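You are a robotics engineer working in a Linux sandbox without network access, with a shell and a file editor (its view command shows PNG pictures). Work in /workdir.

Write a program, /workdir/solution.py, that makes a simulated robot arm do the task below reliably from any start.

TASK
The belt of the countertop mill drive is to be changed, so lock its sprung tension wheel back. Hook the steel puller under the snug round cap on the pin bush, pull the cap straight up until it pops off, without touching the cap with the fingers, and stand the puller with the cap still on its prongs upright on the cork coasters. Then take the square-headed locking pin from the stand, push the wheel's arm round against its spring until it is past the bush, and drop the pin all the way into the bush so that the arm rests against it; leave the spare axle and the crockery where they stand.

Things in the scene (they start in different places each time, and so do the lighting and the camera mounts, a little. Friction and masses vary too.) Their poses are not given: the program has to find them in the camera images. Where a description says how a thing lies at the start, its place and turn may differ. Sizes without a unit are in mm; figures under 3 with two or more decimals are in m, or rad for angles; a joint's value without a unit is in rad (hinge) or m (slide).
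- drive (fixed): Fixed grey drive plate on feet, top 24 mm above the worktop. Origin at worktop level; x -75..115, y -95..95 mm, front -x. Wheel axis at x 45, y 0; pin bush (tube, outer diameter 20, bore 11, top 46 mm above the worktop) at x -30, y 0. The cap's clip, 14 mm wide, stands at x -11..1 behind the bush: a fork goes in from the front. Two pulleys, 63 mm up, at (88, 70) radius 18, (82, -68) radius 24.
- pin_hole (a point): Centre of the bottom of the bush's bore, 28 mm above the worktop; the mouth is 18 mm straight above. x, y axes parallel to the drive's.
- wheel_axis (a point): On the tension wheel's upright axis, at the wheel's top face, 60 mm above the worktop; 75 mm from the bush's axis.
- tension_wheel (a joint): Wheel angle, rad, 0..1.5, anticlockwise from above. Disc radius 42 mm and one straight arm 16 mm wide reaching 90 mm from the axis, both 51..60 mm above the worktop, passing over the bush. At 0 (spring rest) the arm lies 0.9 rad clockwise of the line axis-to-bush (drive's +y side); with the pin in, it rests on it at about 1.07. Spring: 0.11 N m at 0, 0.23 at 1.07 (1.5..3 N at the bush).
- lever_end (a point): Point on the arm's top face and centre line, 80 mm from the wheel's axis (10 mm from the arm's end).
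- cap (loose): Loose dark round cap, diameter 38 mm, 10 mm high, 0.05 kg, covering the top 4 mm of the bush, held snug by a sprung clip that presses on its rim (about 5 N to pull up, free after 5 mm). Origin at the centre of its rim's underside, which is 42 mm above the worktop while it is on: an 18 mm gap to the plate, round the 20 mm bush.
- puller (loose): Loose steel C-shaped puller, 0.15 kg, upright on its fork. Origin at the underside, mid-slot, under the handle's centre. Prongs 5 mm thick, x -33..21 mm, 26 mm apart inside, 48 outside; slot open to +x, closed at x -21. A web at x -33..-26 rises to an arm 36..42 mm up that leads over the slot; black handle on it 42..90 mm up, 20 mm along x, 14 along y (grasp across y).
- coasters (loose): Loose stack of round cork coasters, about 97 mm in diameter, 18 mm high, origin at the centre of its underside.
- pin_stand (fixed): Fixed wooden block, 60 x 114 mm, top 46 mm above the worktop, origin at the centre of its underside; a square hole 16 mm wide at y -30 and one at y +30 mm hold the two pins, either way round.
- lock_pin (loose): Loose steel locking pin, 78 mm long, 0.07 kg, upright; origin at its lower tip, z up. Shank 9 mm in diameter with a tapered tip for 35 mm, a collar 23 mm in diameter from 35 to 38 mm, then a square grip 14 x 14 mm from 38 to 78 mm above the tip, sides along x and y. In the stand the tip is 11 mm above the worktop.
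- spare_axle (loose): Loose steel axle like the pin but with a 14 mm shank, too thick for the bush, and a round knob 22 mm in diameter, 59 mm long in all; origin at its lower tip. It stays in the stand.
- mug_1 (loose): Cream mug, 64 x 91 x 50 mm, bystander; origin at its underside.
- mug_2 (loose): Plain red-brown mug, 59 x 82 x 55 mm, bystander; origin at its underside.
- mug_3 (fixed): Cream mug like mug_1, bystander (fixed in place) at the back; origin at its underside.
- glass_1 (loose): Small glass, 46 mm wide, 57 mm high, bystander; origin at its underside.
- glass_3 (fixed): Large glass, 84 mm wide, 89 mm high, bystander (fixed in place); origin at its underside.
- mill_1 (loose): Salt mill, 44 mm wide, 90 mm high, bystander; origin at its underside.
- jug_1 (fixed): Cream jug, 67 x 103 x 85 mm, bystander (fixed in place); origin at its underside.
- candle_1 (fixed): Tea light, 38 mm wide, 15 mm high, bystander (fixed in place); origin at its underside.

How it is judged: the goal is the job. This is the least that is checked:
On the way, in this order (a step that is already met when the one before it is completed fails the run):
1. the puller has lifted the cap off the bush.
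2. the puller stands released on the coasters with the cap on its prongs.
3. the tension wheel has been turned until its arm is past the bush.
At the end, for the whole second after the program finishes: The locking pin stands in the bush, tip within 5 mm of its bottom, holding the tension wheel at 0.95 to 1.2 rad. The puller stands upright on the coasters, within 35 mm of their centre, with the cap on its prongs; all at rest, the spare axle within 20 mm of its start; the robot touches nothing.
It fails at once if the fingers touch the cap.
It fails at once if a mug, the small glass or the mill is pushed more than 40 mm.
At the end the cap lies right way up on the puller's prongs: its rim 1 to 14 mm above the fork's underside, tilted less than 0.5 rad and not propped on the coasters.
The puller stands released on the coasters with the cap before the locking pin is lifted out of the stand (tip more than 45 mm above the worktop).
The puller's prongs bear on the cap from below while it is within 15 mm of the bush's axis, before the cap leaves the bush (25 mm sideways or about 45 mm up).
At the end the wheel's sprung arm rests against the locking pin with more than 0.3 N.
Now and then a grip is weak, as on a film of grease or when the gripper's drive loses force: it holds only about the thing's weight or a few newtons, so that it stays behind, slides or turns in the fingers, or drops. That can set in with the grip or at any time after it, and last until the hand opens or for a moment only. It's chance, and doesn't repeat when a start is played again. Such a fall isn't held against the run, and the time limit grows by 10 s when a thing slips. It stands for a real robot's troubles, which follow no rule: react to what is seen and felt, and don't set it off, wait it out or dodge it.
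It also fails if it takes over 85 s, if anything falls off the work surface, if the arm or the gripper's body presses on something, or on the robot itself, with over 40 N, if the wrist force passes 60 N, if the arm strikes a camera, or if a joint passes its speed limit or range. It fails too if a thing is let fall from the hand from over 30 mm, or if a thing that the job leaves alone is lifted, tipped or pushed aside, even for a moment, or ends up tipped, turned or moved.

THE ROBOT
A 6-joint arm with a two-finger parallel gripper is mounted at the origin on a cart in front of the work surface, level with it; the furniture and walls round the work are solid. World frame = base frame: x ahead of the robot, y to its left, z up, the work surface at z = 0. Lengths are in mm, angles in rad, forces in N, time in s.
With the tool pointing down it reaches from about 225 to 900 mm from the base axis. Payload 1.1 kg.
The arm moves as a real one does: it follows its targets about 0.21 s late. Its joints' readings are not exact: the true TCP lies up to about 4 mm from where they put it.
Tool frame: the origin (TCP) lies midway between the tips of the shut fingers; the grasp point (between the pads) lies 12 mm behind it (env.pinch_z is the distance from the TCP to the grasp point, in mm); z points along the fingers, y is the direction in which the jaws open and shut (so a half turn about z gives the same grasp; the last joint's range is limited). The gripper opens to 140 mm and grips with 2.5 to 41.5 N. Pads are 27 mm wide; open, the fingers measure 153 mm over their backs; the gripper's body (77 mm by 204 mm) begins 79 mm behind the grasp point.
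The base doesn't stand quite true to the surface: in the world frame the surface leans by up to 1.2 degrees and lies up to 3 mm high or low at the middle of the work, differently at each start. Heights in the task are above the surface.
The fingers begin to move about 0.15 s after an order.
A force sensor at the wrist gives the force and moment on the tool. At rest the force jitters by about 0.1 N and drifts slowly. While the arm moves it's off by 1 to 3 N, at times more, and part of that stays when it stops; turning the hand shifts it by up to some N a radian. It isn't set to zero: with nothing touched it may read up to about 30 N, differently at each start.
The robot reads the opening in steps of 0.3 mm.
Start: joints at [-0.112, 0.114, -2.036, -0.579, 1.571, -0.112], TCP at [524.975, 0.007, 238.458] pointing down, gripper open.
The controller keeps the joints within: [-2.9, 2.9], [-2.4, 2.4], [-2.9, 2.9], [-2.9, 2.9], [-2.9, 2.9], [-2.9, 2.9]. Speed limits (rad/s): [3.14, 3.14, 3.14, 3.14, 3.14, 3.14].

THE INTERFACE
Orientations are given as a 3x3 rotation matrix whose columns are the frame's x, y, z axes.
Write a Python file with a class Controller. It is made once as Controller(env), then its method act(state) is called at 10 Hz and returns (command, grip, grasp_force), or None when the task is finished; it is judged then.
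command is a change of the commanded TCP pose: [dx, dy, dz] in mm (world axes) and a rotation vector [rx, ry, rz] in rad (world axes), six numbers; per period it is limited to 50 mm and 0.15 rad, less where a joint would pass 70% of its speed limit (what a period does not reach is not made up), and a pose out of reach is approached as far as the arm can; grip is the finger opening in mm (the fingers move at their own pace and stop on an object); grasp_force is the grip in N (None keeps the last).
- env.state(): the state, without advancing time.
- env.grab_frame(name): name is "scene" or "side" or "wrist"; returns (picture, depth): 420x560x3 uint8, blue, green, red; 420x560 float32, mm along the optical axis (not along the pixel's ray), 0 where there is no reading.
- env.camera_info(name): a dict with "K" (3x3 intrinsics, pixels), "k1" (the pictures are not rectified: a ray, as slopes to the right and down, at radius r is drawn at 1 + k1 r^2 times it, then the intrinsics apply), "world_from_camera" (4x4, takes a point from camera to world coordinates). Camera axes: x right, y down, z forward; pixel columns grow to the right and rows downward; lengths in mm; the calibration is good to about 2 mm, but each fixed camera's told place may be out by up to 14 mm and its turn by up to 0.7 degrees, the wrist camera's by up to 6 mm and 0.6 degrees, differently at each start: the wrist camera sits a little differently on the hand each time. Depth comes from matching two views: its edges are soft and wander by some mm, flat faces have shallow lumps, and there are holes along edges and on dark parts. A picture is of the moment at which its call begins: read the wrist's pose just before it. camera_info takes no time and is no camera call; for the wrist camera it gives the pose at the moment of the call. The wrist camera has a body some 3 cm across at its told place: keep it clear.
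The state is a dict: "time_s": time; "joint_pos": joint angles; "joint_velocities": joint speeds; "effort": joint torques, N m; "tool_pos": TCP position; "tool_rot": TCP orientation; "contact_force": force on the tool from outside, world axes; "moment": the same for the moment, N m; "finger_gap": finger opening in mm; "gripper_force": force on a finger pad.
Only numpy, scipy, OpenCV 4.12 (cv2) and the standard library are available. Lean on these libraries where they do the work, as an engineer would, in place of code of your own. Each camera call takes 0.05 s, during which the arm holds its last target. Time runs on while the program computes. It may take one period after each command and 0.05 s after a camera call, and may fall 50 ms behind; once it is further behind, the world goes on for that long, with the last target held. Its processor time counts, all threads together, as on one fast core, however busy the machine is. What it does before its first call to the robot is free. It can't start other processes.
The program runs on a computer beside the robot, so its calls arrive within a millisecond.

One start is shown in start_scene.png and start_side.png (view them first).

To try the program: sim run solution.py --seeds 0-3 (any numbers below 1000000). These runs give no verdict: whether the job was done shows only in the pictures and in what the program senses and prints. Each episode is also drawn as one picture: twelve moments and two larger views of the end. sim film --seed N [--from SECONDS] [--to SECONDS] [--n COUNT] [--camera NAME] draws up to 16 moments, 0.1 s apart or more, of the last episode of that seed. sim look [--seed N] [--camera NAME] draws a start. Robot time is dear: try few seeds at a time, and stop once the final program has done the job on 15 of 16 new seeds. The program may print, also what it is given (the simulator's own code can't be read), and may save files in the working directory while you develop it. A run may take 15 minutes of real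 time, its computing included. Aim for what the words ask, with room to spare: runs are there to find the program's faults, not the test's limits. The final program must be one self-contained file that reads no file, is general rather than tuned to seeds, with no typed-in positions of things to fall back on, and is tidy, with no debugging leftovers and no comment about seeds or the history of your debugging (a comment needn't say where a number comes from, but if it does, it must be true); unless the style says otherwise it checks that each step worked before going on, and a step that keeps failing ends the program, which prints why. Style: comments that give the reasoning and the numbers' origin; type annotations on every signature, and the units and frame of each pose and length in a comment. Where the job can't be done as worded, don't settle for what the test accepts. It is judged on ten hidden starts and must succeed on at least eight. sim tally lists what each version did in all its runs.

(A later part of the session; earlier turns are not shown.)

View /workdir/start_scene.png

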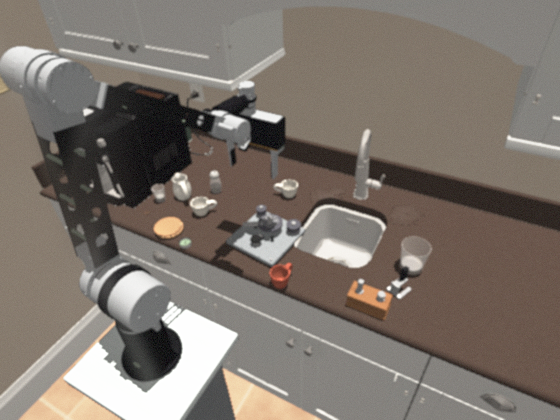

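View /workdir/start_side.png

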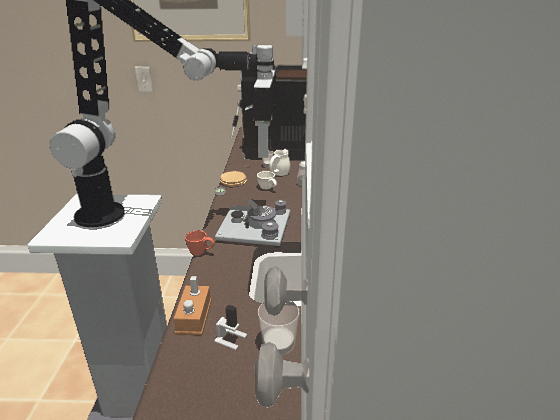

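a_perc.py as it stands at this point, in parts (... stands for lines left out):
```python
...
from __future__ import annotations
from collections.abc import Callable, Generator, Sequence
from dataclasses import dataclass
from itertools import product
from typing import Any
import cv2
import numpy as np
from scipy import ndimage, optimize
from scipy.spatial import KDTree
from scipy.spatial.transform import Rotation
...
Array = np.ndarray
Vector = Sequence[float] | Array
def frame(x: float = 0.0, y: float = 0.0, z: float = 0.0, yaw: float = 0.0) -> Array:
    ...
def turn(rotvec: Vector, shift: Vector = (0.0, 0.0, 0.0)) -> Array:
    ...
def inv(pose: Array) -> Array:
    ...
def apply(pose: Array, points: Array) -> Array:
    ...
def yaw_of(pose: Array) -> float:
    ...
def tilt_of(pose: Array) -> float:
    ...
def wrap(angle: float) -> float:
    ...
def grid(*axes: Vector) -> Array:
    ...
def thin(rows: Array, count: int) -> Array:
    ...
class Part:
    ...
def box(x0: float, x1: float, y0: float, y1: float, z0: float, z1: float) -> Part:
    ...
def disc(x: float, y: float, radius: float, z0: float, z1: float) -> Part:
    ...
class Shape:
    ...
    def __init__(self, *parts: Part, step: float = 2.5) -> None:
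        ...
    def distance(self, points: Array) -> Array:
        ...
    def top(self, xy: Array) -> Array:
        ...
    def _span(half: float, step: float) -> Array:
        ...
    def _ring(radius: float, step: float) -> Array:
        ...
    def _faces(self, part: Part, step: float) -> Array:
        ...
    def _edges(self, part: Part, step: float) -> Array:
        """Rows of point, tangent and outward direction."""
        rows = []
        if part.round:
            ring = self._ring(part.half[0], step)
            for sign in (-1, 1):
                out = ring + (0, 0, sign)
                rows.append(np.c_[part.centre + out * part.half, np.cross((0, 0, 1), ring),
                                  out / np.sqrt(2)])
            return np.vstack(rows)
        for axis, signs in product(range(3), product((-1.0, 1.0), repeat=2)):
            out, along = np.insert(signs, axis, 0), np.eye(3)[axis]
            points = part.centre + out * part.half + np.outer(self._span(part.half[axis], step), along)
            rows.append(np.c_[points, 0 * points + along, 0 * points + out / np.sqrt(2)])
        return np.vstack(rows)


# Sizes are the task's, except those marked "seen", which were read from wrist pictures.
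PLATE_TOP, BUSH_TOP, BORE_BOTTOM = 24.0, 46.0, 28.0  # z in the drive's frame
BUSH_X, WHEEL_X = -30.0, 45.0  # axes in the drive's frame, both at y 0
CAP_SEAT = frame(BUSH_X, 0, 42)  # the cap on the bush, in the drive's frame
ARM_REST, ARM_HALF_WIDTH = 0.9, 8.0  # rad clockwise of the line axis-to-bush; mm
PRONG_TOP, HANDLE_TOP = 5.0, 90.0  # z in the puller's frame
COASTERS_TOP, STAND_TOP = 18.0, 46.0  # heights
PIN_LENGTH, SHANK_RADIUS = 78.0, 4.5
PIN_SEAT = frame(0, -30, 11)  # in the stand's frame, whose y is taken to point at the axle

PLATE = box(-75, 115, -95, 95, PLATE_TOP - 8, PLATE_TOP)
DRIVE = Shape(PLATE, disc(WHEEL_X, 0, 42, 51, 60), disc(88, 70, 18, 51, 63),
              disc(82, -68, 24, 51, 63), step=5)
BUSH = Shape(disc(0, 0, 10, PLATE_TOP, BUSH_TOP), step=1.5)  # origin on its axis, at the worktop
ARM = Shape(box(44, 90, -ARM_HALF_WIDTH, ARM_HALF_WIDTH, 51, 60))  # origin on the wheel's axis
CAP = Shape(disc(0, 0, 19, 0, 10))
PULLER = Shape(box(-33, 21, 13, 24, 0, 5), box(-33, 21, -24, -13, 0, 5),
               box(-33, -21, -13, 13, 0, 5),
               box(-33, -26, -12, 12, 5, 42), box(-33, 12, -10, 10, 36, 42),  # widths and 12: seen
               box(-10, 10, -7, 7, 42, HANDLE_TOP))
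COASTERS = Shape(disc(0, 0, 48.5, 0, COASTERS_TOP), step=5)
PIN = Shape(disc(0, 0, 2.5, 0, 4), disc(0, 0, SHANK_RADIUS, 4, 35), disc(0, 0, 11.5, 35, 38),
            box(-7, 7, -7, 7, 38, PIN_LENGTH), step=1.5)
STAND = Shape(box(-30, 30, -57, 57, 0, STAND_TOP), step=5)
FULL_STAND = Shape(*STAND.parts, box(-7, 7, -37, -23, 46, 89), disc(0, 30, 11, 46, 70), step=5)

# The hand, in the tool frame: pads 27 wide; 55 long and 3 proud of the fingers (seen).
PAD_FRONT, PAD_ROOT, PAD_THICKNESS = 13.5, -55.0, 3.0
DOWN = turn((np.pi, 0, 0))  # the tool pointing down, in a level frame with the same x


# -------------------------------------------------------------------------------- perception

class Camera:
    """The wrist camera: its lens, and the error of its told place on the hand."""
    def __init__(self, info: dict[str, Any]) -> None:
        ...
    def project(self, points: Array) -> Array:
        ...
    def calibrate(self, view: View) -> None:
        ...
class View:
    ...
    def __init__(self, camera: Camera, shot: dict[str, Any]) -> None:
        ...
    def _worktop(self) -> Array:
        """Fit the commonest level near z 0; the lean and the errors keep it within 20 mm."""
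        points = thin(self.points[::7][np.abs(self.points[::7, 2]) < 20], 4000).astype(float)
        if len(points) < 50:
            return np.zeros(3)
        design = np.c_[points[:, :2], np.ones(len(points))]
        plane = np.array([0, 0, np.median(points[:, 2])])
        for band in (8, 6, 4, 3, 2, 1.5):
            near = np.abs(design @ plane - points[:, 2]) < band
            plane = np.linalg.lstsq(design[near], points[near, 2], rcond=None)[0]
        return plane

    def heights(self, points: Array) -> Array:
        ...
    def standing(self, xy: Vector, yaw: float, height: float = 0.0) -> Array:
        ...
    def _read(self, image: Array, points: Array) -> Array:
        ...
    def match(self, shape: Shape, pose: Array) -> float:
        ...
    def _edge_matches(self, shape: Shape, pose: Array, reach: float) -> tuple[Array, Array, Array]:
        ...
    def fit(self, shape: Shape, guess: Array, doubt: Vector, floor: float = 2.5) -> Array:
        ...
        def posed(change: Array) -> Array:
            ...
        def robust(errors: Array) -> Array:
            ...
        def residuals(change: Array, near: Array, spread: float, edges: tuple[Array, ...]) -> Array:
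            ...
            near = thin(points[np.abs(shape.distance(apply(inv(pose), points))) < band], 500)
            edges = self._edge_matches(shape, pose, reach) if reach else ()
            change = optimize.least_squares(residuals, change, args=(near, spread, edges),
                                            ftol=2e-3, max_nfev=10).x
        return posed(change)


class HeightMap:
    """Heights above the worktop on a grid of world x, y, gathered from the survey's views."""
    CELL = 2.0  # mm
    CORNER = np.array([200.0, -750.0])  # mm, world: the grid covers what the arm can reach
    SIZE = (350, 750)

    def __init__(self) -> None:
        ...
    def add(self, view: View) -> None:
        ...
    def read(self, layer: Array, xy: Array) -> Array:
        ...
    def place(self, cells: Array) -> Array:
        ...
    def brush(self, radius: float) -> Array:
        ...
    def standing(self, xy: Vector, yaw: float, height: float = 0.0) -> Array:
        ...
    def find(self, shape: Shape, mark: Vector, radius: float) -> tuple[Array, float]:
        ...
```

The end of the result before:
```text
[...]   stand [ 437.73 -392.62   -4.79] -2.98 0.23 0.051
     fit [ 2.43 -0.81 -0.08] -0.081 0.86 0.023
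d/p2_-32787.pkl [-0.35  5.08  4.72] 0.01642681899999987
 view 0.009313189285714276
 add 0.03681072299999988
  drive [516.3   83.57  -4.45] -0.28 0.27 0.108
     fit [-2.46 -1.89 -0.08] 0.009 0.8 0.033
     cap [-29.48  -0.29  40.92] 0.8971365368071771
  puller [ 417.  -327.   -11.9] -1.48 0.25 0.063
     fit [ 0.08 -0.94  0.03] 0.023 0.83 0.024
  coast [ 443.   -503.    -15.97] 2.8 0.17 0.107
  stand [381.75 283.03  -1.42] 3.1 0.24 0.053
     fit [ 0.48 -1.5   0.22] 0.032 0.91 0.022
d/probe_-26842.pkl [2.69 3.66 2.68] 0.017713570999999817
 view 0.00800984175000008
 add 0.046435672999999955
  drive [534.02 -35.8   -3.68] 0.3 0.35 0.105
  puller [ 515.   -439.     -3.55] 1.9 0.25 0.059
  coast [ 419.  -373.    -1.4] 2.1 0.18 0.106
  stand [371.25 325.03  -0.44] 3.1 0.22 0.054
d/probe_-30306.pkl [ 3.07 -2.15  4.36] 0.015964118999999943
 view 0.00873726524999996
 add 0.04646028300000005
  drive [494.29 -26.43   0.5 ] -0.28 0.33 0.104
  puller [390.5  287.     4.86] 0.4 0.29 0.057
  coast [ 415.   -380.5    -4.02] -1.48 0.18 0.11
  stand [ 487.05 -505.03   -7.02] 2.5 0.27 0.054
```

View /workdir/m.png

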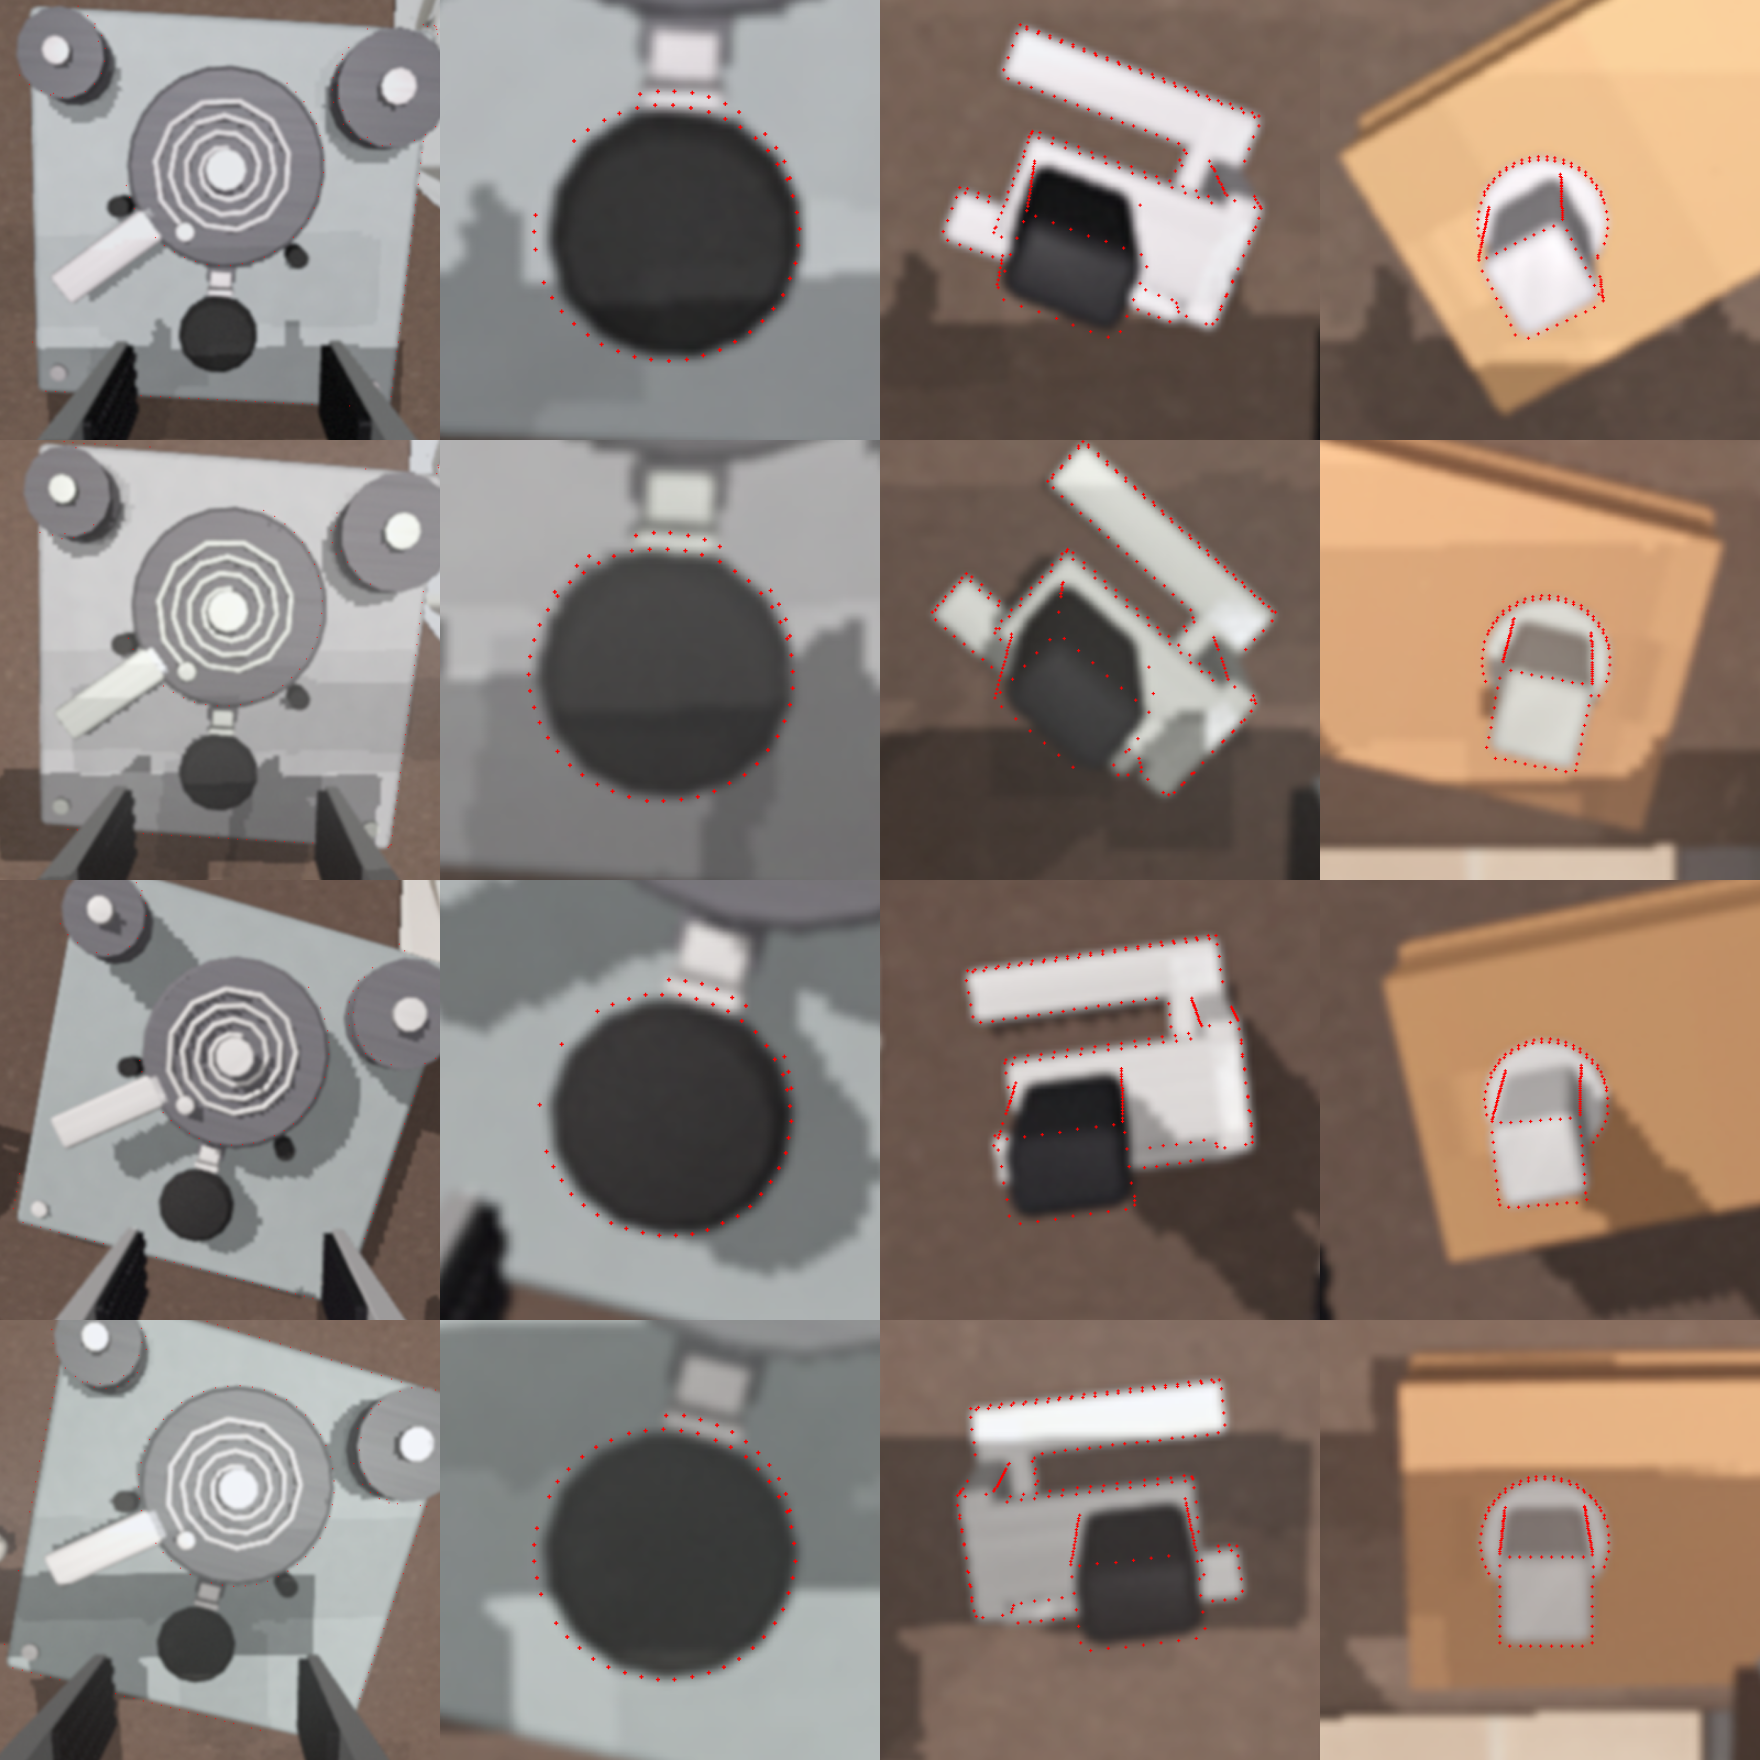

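```bash
cd /workdir; python3 - <<'E'
s=open('a_perc.py').read()
s=s.replace("CAP = Shape(disc(0, 0, 19, 0, 10))","CAP = Shape(disc(0, 0, 18.2, 0, 9.5))  # seen: its rounded outline lies just inside 38 by 10")
s=s.replace("box(-33, -26, -12, 12, 5, 42), box(-33, 12, -10, 10, 36, 42),","box(-33, -26, -13, 13, 5, 42), box(-33, 12, -11, 11, 36, 42),")
s=s.replace("keep it within 20 mm","keep it within 25 mm").replace("self.points[::7, 2]) < 20","self.points[::7, 2]) < 25")
open('a_perc.py','w').write(s)
E
OMP_NUM_THREADS=1 python3 t.py | grep cap
cat > b_task.py <<'E'

    def paint(self, xy: Vector, radius: float, height: float) -> None:
        """Set a round patch, when a thing has left it or come to stand on it."""
        row, column = ((np.asarray(xy) - self.CORNER) / self.CELL).astype(int).tolist()
        cv2.circle(self.heights, (column, row), round(radius / self.CELL), float(height), -1)

    def highest(self, radius: float) -> Array:
        """The grid of the greatest height within the radius (mm) of each cell."""
        return cv2.dilate(np.maximum(self.heights, 0), self.brush(radius))

    def to_void(self) -> Array:
        """The grid of distances (mm) to the sink, the worktop's edge or a large unseen area."""
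        solid = cv2.morphologyEx((self.heights > -10).astype(np.uint8), cv2.MORPH_CLOSE, self.brush(25))
        return cv2.distanceTransform(solid, cv2.DIST_L2, 3) * self.CELL

    def room(self, tools: Sequence[Array]) -> Array:
        """For each tool pose, the gap (mm) between the hand's body and the surroundings."""
        cells = np.argwhere(self.heights[::2, ::2] > 15) * 2
        points = np.c_[self.place(cells), self.heights[tuple(cells.T)]]
        # Only the foot of the furniture is in view, so it is taken to go on upwards.
        walls = points[points[:, 2] > FURNITURE, :2]
        points = np.vstack([points, *(np.c_[walls, np.full(len(walls), z)] for z in range(120, 400, 40))])
        points[:, 2] += self.standing(tools[0][:2, 3], 0)[2, 3]
        return np.array([HAND.distance(apply(inv(tool), points)).min(initial=np.inf) for tool in tools])

    def route(self, start: Array, goal: Array, radius: float) -> Array:
        """World points for the underside of a carried thing of the radius (mm), from start to goal.

        A grip can fail at any time, so of a fan of curves this takes the one that stays lowest
        and best over solid worktop: the thing then has a short fall and can be picked up again.
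        """
        u = np.linspace(0, 1, 50)[:, None]
        chord = goal[:2] - start[:2]
        bows = grid(*[np.linspace(-0.6, 0.6, 13)] * 2)
        aside = np.hstack([3 * u * (1 - u) ** 2, 3 * u ** 2 * (1 - u)]) @ bows.T  # cubic Bezier
        paths = start[:2] + u * chord + aside.T[..., None] * (-chord[1], chord[0])
        below, edge = self.read(self.highest(radius), paths), self.read(self.to_void(), paths)
        steps = np.linalg.norm(np.diff(paths, axis=1, prepend=paths[:, :1]), axis=2)
        wall = cv2.distanceTransform((self.heights < FURNITURE).astype(np.uint8), cv2.DIST_L2, 3)
        cramped = self.read(wall, paths) * self.CELL < 125  # the hand's corners reach 109 mm
        risk = below / 25 + 8 * np.clip(1 - edge / 60, 0, 1) + 50 * cramped
        best = np.argmin((steps * (1 + risk)).sum(1))
        need = below[best] + CARRY_GAP + [self.standing(xy, 0)[2, 3] for xy in paths[best]]
        need[[0, -1]] = np.maximum(need[[0, -1]], (start[2], goal[2]))
        run = np.cumsum(steps[best])
        z = (need - 0.7 * np.abs(run[:, None] - run)).max(1)  # ramps of 35 degrees
        return np.vstack([np.c_[paths[best], z], goal])


# ------------------------------------------------------------------------------------ motion

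Command = tuple[Array, float, float]
Steps = Generator[Command, None, Any]  # yields one command per period, may return a result
PERIOD = 0.1
TURN_RATE = 1.25  # rad/s, under the interface's 0.15 rad per period
WRIST_RANGE = 2.75  # rad, of the last joint's 2.9
GRIP_FORCE = 35.0


class Setback(Exception):
    """A step went wrong in a way that another try may mend."""


class Stuck(Exception):
    """The job cannot be carried on."""


def bearing(xy: Vector) -> float:
    """The tool yaw (rad, world) that centres the last joint at world x, y.

    The start pose (first joint -0.112 at x 525, y 0) puts the tool 59 mm beside the arm's plane.
    """
    return float(np.arctan2(xy[1], xy[0]) - np.arcsin(59 / np.hypot(xy[0], xy[1])))


def wrist_angle(tool: Array) -> float:
    """How far (rad) a tool pose turns the last joint from its middle."""
    return wrap(yaw_of(tool @ DOWN) - bearing(tool[:2, 3]))


def to_coordinates(tool: Array) -> Array:
    """A tool pose as world x, y, z, yaw and a tilt vector; blending these never winds the
    wrist through its end stop."""
    yaw = bearing(tool[:2, 3]) + wrist_angle(tool)
    tilt = Rotation.from_matrix((frame(yaw=-yaw) @ tool @ DOWN)[:3, :3]).as_rotvec()
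    return np.r_[tool[:3, 3], yaw, tilt[:2]]


def from_coordinates(coordinates: Array) -> Array:
    """The inverse of to_coordinates."""
    return frame(*coordinates[:4]) @ turn((*coordinates[4:], 0)) @ DOWN


class Robot:
    """Smooth moves, the gripper and the wrist camera. All poses here are the tool's, in the world."""

    def __init__(self, env: Any) -> None:
        self.env, self.state = env, env.state()
        self.camera = Camera(env.camera_info("wrist"))
        self.target = self.tool  # where the tool is meant to be
        self.trim = np.zeros(3)  # mm, world: correction to be sent with the next command
        self.opening = 140.0

    @property
    def tool(self) -> Array:
        """Where the joints say the tool is."""
        pose = frame(*self.state["tool_pos"])
        pose[:3, :3] = self.state["tool_rot"]
        return pose

    @property
    def force(self) -> Array:
        """The wrist force (N, world axes); it has an offset, so only changes mean anything."""
        return np.array(self.state["contact_force"], float)

    @property
    def gap(self) -> float:
        """The finger opening (mm)."""
        return float(self.state["finger_gap"])

    def step(self, target: Array) -> Steps:
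        """One period, with the target moved to a pose close by."""
        rotation = Rotation.from_matrix(target[:3, :3] @ self.target[:3, :3].T).as_rotvec()
        command = np.r_[target[:3, 3] - self.target[:3, 3] + self.trim, rotation]
        self.target, self.trim = target, np.zeros(3)
        yield command, self.opening, GRIP_FORCE

    def glide(self, poses: Sequence[Array], speed: float, ramp: float = 0.4,
              stop: Callable[[], bool] | None = None) -> Steps:
        """Move through the poses at `speed` (mm/s); returns False if `stop` cut the move short.

        A running mean over `ramp` seconds eases the start and the end and rounds the corners.
        """
        knots = np.array([to_coordinates(pose) for pose in (self.target, *poses)])
        legs = np.diff(knots, axis=0)
        times = np.r_[0, np.cumsum(np.maximum(np.linalg.norm(legs[:, :3], axis=1) / speed,
                                              np.linalg.norm(legs[:, 3:], axis=1) / TURN_RATE) + 1e-6)]
        width = max(round(ramp / PERIOD), 1)
        ticks = np.arange(1, np.ceil(times[-1] / PERIOD) + width) * PERIOD
        lagged = ticks[:, None] - np.arange(width) * PERIOD
        for coordinates in np.array([np.interp(lagged, times, knot).mean(1) for knot in knots.T]).T:
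            yield from self.step(from_coordinates(coordinates))
            if stop and stop():
                return False
        return True

    def settle(self, free: bool = True) -> Steps:
        """Wait for the lagging arm to stop; if it is `free` of contact, trim off its droop."""
        for _ in range(10):
            before = self.tool
            yield from self.step(self.target)
            if np.abs(apply(self.tool, np.eye(3) * 100) - apply(before, np.eye(3) * 100)).max() < 0.25:
                break
        if free:
            self.trim = np.clip(self.target[:3, 3] - self.tool[:3, 3], -1.5, 1.5)

    def feel(self, poses: Sequence[Array], speed: float, limit: float) -> Steps:
        """As glide, but stop where the tool is when the force changes by `limit` (N)."""
        start = self.force
        arrived = yield from self.glide(poses, speed, 0.2,
                                        lambda: np.linalg.norm(self.force - start) > limit)
        if not arrived:
            yield from self.step(frame(*self.tool[:3, 3] - self.target[:3, 3]) @ self.target)
        return arrived

    def grip(self, opening: float) -> Steps:
        """Order a finger opening (mm) and wait until the fingers have stopped."""
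        self.opening = opening
        for tick in range(25):
            before = self.gap
            yield from self.step(self.target)
            if tick >= 3 and abs(self.gap - before) < 0.2:
                break

    def view(self) -> View:
        """A wrist picture, with the pose read just before it."""
        self.state = self.env.state()
        told_pose = np.array(self.env.camera_info("wrist")["world_from_camera"], float)
        picture, depth = self.env.grab_frame("wrist")
        return View(self.camera, dict(tool=self.tool, gap=self.gap, told_pose=told_pose,
                                      picture=picture, depth=depth))

    def look(self) -> Steps:
        """Come to rest in free space and return a view."""
        yield from self.settle()
        return self.view()


# -------------------------------------------------------------------------------------- task

FAST, CARRY, NEAR = 420.0, 240.0, 120.0  # mm/s: empty hand, with a load, close to things
TRAVEL_HEIGHT = 135.0  # of the TCP: over the parked puller (108), the tallest loose thing
READY_GAP = 48.0  # 17 mm to spare on either side of a 14 mm grip
PULLER_GRASP = frame(z=50) @ DOWN  # tool in the puller's frame: fingertips 8 mm over its arm
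PIN_GRASP = frame(z=44) @ DOWN  # tool in the pin's frame: fingertips 6 mm over the collar
ON_WORKTOP = (6, 6, 1.5, 0, 0, 0.2)  # doubt (see View.fit) of a standing thing seen from afar
IN_HAND = (3, 1, 3, 0.015, 0.06, 0.015)  # the pads leave a thing free only in their own plane
SURE = 0.6  # View.match of a thing that is there; right fits score about 0.85


def lifted(pose: Array, rise: float) -> Array:
    """The pose moved up by `rise` (mm) along the world's z."""
    return frame(z=rise) @ pose


class Controller:
    """Runs the job as one generator of commands."""

    def __init__(self, env: Any) -> None:
        self.robot = Robot(env)
        self.map = HeightMap()
        # The last known poses, in the world; the survey fills them in.
        self.drive = self.puller = self.coasters = self.stand = self.pin = np.eye(4)
        self.shape = PULLER  # the thing in the hand ...
        self.held = np.eye(4)  # ... and its pose in the tool's frame
        self.steps = self.job()

    def act(self, state: dict[str, Any]) -> Command | None:
        """The next command, or None when the job is done or given up."""
        self.robot.state = state
        return next(self.steps, None)

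    def report(self, text: str) -> None:
        """Print a line with the time."""
        print(f"{self.robot.state['time_s']:5.1f} s  {text}")

    def job(self) -> Steps:
        """The whole task."""
        try:
            yield from self.survey()
            yield from self.take_puller()
            yield from self.pull_cap()
            yield from self.park_puller()
            yield from self.take_pin()
            yield from self.lock_wheel()
            self.report("done")
        except (Stuck, Setback) as trouble:
            self.report(f"giving up: {trouble}")

    def survey(self) -> Steps:
        robot = self.robot
        robot.camera.calibrate(robot.view())
        self.map.add(robot.view())
        for y in (220, -330):
            yield from robot.glide([frame(410, y, 240) @ DOWN], FAST)
            self.map.add((yield from robot.look()))
        found = []
        for name, shape, mark, radius in (("drive", DRIVE, (WHEEL_X, 0), 40), ("puller", PULLER, (0, 0), 7),
                                          ("coasters", COASTERS, (0, 0), 47), ("pin stand", FULL_STAND, (0, -30), 7)):
            pose, misfit = self.map.find(shape, mark, radius)
            self.report(f"{name} at {pose[:2, 3].round()} yaw {yaw_of(pose):.2f}, misfit {misfit:.2f}")
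            if misfit > 0.5:
                raise Stuck(f"the {name} was not found")
            found.append(pose)
        self.drive, self.puller, self.coasters, self.stand = found
        self.drive = self.map.views[0].fit(DRIVE, self.drive, ON_WORKTOP)
        self.pin = self.stand @ PIN_SEAT

    def travel(self, goal: Array) -> Steps:
        robot = self.robot
        level = self.map.standing(goal[:2, 3], 0, TRAVEL_HEIGHT)[2, 3]
        ends = [lifted(pose, max(level - pose[2, 3], 0)) for pose in (robot.target, goal)]
        yield from robot.glide([*ends, goal], FAST)

    def tool_for(self, thing: Array) -> Array:
        return thing @ inv(self.held)

    def check_hold(self, view: View) -> None:
        pose = view.fit(self.shape, view.tool @ self.held, IN_HAND)
        held = inv(view.tool) @ pose
        moved = inv(self.held) @ held
        self.held = held
        match = view.match(self.shape, pose)
        self.report(f"hold {moved[:3,3].round(1)} {Rotation.from_matrix(moved[:3,:3]).as_rotvec().round(3)} match {match:.2f}")
        if match < 0.5 or view.gap < 10:
            raise Setback("lost")

    def grasp(self, shape: Shape, pose: Array, grasp: Array, rise: float) -> Steps:
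        robot = self.robot
        tool = pose @ grasp
        yield from robot.glide([tool @ frame(z=-55), tool], NEAR, 0.3)
        yield from robot.settle()
        yield from robot.grip(0)
        self.shape, self.held = shape, inv(grasp)
        yield from robot.glide([tool @ frame(z=-rise)], 60, 0.2)
        self.check_hold((yield from robot.look()))

    def carry(self, goal: Array, radius: float) -> Steps:
        robot = self.robot
        start = robot.target @ self.held
        points = self.map.route(start[:3, 3], goal[:3, 3], radius)
        ends = to_coordinates(robot.target), to_coordinates(self.tool_for(goal))
        poses = []
        for point, coordinates in zip(points, np.linspace(*ends, len(points))):
            tool = from_coordinates(coordinates)
            poses.append(frame(*point - (tool @ self.held)[:3, 3]) @ tool)
        yield from robot.glide(poses, CARRY, 0.5)

    def release(self) -> Steps:
        robot = self.robot
        yield from robot.grip(READY_GAP)
        yield from robot.glide([robot.target @ frame(z=-75)], 200, 0.3)

    def take_puller(self) -> Steps:
        robot = self.robot
        robot.opening = READY_GAP
        tool = self.puller @ PULLER_GRASP
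        self.report(f"wrist {wrist_angle(tool):.2f} room {self.map.room([tool])}")
        if abs(wrist_angle(tool)) > WRIST_RANGE: raise Stuck("wrist")
        yield from self.travel(tool @ frame(z=-75))
        view = yield from robot.look()
        self.puller = view.fit(PULLER, view.standing(self.puller[:2, 3], yaw_of(self.puller)), ON_WORKTOP)
        self.map.paint((self.puller @ frame(-6))[:2, 3], 42, 0)
        yield from self.grasp(PULLER, self.puller, PULLER_GRASP, 12)

    def see_drive(self, view: View) -> None:
        self.drive = view.fit(DRIVE, view.standing(self.drive[:2, 3], yaw_of(self.drive)), (5, 5, 1.5, 0, 0, 0.03))
        self.report(f"drive {self.drive[:3,3].round(1)} {yaw_of(self.drive):.3f} {view.match(DRIVE, self.drive):.2f}")

    def pull_cap(self) -> Steps:
        robot = self.robot
        yield from self.carry(self.drive @ frame(-82, 0, 66), 48)
        view = yield from robot.look()
        self.check_hold(view)
        self.see_drive(view)
        yield from robot.glide([self.tool_for(self.drive @ frame(-82, 0, 31))], 80, 0.2)
        view = yield from robot.look()
        self.check_hold(view)
        self.see_drive(view)
        cap = view.fit(CAP, self.drive @ CAP_SEAT, (2, 2, 1, 0, 0, 0), 30)
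        self.report(f"cap {(inv(self.drive) @ cap)[:3,3].round(1)}")
        ok = yield from robot.feel([self.tool_for(cap @ frame(x, 0, -11)) for x in (-45, 2)], 45, 8)
        yield from robot.settle(False)
        ok2 = yield from robot.feel([self.tool_for(cap @ frame(2, 0, 4))], 15, 25)
        yield from robot.glide([self.tool_for(cap @ frame(2, 0, 26))], 50, 0.3)
        view = yield from robot.look()
        self.check_hold(view)
        self.see_cap(view, view.tool @ self.held)

    def see_cap(self, view: View, puller: Array) -> bool:
        cap = view.fit(CAP, puller @ frame(-2, 0, PRONG_TOP), (4, 3, 1, 0, 0, 0), view.heights(puller[:3, 3]) + 8)
        self.report(f"cap on prongs {(inv(puller) @ cap)[:3,3].round(1)} {view.match(CAP, cap):.2f}")
        return view.match(CAP, cap) > SURE

    def park_puller(self) -> Steps:
        robot = self.robot
        yaws = yaw_of(self.drive) + np.linspace(-1.5, 1.5, 11)
        spots = [self.map.standing(self.coasters[:2, 3], yaw, COASTERS_TOP) for yaw in yaws]
        room = self.map.room([self.tool_for(spot) for spot in spots])
        best = np.argmax(np.minimum(room, 30) - 5 * np.abs(yaws - yaw_of(self.drive)))
        self.report(f"room {room.round()}")
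        yield from self.carry(lifted(spots[best], 16), 48)
        view = yield from robot.look()
        self.check_hold(view)
        self.coasters = view.fit(COASTERS, view.standing(self.coasters[:2, 3], yaws[best]), (6, 6, 1.5, 0, 0, 0))
        self.puller = self.coasters @ frame(4, 0, COASTERS_TOP)
        yield from robot.glide([self.tool_for(lifted(self.puller, 2))], 40, 0.2)
        yield from robot.settle()
        ok = yield from robot.feel([self.tool_for(lifted(self.puller, -3))], 6, 3)
        self.report(f"down {ok} {(inv(self.puller) @ robot.tool @ self.held)[:3,3].round(1)}")
        yield from self.release()
        view = yield from robot.look()
        self.puller = view.fit(PULLER, self.puller, ON_WORKTOP, COASTERS_TOP + 2.5)
        self.report(f"parked {view.match(PULLER, self.puller):.2f}")
        self.see_cap(view, self.puller)
        self.map.paint(self.puller[:2, 3], 40, COASTERS_TOP + HANDLE_TOP)

    def take_pin(self) -> Steps:
        robot = self.robot
        pins = [self.pin @ frame(yaw=k * np.pi / 2) for k in range(4)]
        room = self.map.room([pin @ PIN_GRASP for pin in pins])
        self.report(f"room {room.round()}")
        turns = np.abs([wrap(yaw_of(pin) - yaw_of(self.drive)) for pin in pins])
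        self.pin = pins[np.argmax(np.minimum(room, 30) - 5 * turns)]
        yield from self.travel(self.pin @ PIN_GRASP @ frame(z=-75))
        view = yield from robot.look()
        self.pin = view.fit(PIN, view.standing(self.pin[:2, 3], yaw_of(self.pin), 11), ON_WORKTOP, STAND_TOP + 2)
        self.map.paint(self.pin[:2, 3], 18, STAND_TOP)
        yield from self.grasp(PIN, self.pin, PIN_GRASP, 50)

    def on_arc(self, angle: float, z: float) -> Array:
        radius = WHEEL_X - BUSH_X
        return self.drive @ frame(WHEEL_X - radius * np.cos(angle), radius * np.sin(angle), z)

    def lock_wheel(self) -> Steps:
        robot = self.robot
        yield from self.carry(self.on_arc(1.2, 78), 22)
        view = yield from robot.look()
        self.check_hold(view)
        self.see_drive(view)
        bush = view.fit(BUSH, self.drive @ frame(BUSH_X), (1.5, 1.5, 1, 0, 0, 0), 28)
        self.report(f"bush {(inv(self.drive) @ bush)[:3,3].round(1)} {view.match(BUSH, bush):.2f}")
        yield from robot.feel([self.tool_for(self.on_arc(1.2, 50))], 60, 8)
        yield from robot.feel([self.tool_for(self.on_arc(a, 50)) for a in (*np.linspace(1.15, -0.11, 20), 0)], 60, 15)
        view = yield from robot.look()
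        self.check_hold(view)
        self.see_drive(view)
        bush = view.fit(BUSH, self.drive @ frame(BUSH_X), (1.5, 1.5, 1, 0, 0, 0), 28)
        self.report(f"bush {(inv(self.drive) @ bush)[:3,3].round(1)} {view.match(BUSH, bush):.2f}")
        yield from robot.glide([self.tool_for(self.on_arc(0, 49))], 30, 0.2)
        yield from robot.settle(False)
        ok = yield from robot.feel([self.tool_for(self.on_arc(0, 31))], 12, 7)
        if ok: ok = yield from robot.feel([self.tool_for(self.on_arc(0, 25))], 6, 5)
        self.report(f"down {ok} {(inv(self.drive) @ robot.tool @ self.held)[:3,3].round(1)}")
        yield from self.release()
        view = yield from robot.look()
        pin = view.fit(PIN, self.on_arc(0, 28), (2, 2, 3, .1, .1, .2), 62)
        self.report(f"pin {(inv(self.drive) @ pin)[:3,3].round(1)} tilt {tilt_of(inv(self.drive) @ pin):.2f} {view.match(PIN, pin):.2f}")
E
python3 - <<'E'
s=open('/workdir/a_perc.py').read()
s=s.replace('''DOWN = turn(''','''# Its body (77 by 204, from 79 behind the grasp point), the camera, and an allowance for the wrist.
HAND = Shape(box(-38.5, 38.5, -102, 102, -170, -90), disc(68, 4, 20, -195, -155),
             disc(0, 0, 60, -330, -170), step=20)
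DOWN = turn(''')
s=s.replace('''class HeightMap:''','''FURNITURE = 120.0  # height above which a point is not crockery or a tool (108 at most)
CARRY_GAP = 14.0  # mm kept under a carried thing: covers the survey's error of about 5 mm


class HeightMap:''')
open('/workdir/a_perc.py','w').write(s)
E
cat > hook.py <<'E'

# ---- dev hook
import pickle as _pk
_LOG=dict(views=[],fits=[],ticks=[],lines=[])
_vi=View.__init__
def _vinit(self,camera,shot):
    _vi(self,camera,shot); self.idx=len(_LOG['views']); _LOG['views'].append((dict(shot),camera.shift.copy(),_LOG['ticks'][-1][0] if _LOG['ticks'] else 0))
View.__init__=_vinit
_vf=View.fit
def _vfit(self,shape,guess,doubt,*a,**k):
    p=_vf(self,shape,guess,doubt,*a,**k); _LOG['fits'].append((self.idx,[n for n,v in globals().items() if v is shape][0],guess,doubt,a,p)); return p
View.fit=_vfit
_act=Controller.act
def _a(self,st):
    _LOG['ticks'].append((st['time_s'],np.array(st['tool_pos']),self.robot.target[:3,3].copy(),np.array(st['contact_force']),np.array(st['moment']),st['finger_gap'],st['gripper_force'],np.array(st['joint_pos']),np.array(st['tool_rot'])))
    try: c=_act(self,st)
    except Exception:
        import traceback; print(traceback.format_exc()); c=None
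    if c is None:
        _LOG['ci']=self.robot.env.camera_info('wrist'); _LOG['map']=self.map.heights
        used={f[0] for f in _LOG['fits']}|{0,1,2,3}|set(range(len(_LOG['views'])-3,len(_LOG['views'])))
        _LOG['views']=[v if i in used else None for i,v in enumerate(_LOG['views'])]
        n=f"d/run_{abs(int(self.robot.env.camera_info('scene')['world_from_camera'][0][3]*100))}.pkl"; _pk.dump(_LOG,open(n,'wb')); print(n)
    return c
Controller.act=_a
E
cat a_perc.py b_task.py > solution.py; cat solution.py hook.py > dev.py; sim run dev.py --seeds 0-1
```

```text
     cap [-30.68  -0.77  41.32] 0.9064306616230104
     cap [-30.36   0.26  41.43] 0.8603482689792828
     cap [-31.28  -1.79  41.4 ] 0.8686800135731253
     cap [-29.44  -1.2   41.57] 0.907555930772478
seed 0: ran (43.33 s, 0.33 s of it while the program computed)
  peaks (forces smoothed over 0.04 s; joint_speed as a share of its limit): {'wrist_N': 15.11, 'joint_speed': 0.32}
  printed:
      4.2 s  drive at [496. -26.] yaw -0.28, misfit 0.33
      4.2 s  puller at [390. 287.] yaw 0.30, misfit 0.32
      4.2 s  coasters at [ 415. -382.] yaw 2.00, misfit 0.17
      4.2 s  pin stand at [ 490. -507.] yaw 2.60, misfit 0.27
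      4.2 s  wrist -0.21 room [-45.9258239]
     10.1 s  hold [ 0.3  0.3 -2.3] [ 0.009 -0.007  0.   ] match 0.87
     13.1 s  hold [-0.1  0.1  0. ] [-0.     0.003 -0.001] match 0.83
     13.1 s  drive [ 4.94e+02 -2.83e+01 -1.00e-01] -0.274 0.87
     14.2 s  hold [-0.2 -0.1 -0.1] [-0.007  0.01   0.002] match 0.80
     14.2 s  drive [ 4.94e+02 -2.85e+01 -3.00e-01] -0.272 0.88
     14.2 s  cap [-31.9  -2.1  41. ]
     18.3 s  hold [ 0.2  0.1 -0. ] [-0.    -0.011  0.003] match 0.81
     18.3 s  cap on prongs [-3.  -1.   4.4] 0.83
     18.3 s  room [-53. -53. -53. -53. -52. -52. -52. -51. -51. -51. -51.]
     23.4 s  hold [ 0.2 -0.  -0. ] [-0.001 -0.002 -0.001] match 0.83
     25.2 s  down False [ 1.1 -0.8 -0.2]
     27.2 s  parked 0.73
     27.2 s  cap on prongs [-2.8 -0.9  4. ] 0.86
     27.2 s  room [55. 39. 55. 39.]
     32.0 s  hold [-0.6 -0.1 -0.1] [ 0.003  0.01  -0.002] match 0.92
     35.9 s  hold [-0.7  0.1 -0. ] [0.002 0.016 0.001] match 0.92
     35.9 s  drive [494. -29.  -1.] -0.250 0.79
     35.9 s  bush [-30.   -2.   -0.6] 0.82
     38.5 s  hold [0.3 0.3 0. ] [ 0.004 -0.009  0.008] match 0.93
     38.5 s  drive [ 4.942e+02 -2.930e+01 -3.000e-01] -0.264 0.80
     38.5 s  bush [-31.5  -2.3  -0. ] 0.80
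     40.0 s  down False [-26.8   2.2  44.3]
     42.0 s  pin [-28.3   4.2  28.1] tilt 0.10 0.15
     42.0 s  done
    d/run_30306.pkl
seed 1: ran (11.36 s, 0.36 s of it while the program computed)
  peaks (forces smoothed over 0.04 s; joint_speed as a share of its limit): {'wrist_N': 1.55, 'joint_speed': 0.4}
  printed:
      4.2 s  drive at [534. -36.] yaw 0.30, misfit 0.35
      4.2 s  puller at [ 515. -440.] yaw 1.90, misfit 0.23
      4.2 s  coasters at [ 419. -375.] yaw -0.18, misfit 0.16
      4.2 s  pin stand at [371. 326.] yaw 3.10, misfit 0.24
      4.2 s  wrist 2.69 room [32.51731334]
     10.0 s  hold [ 1.4 -0.1 -6.5] [-0.011 -0.01  -0.009] match 0.28
     10.0 s  giving up: lost
    d/run_26842.pkl
seed 0 drawn, picture: /workdir/pics/film_8_0.png
seed 1 drawn, picture: /workdir/pics/film_8_1.png
2 run
```

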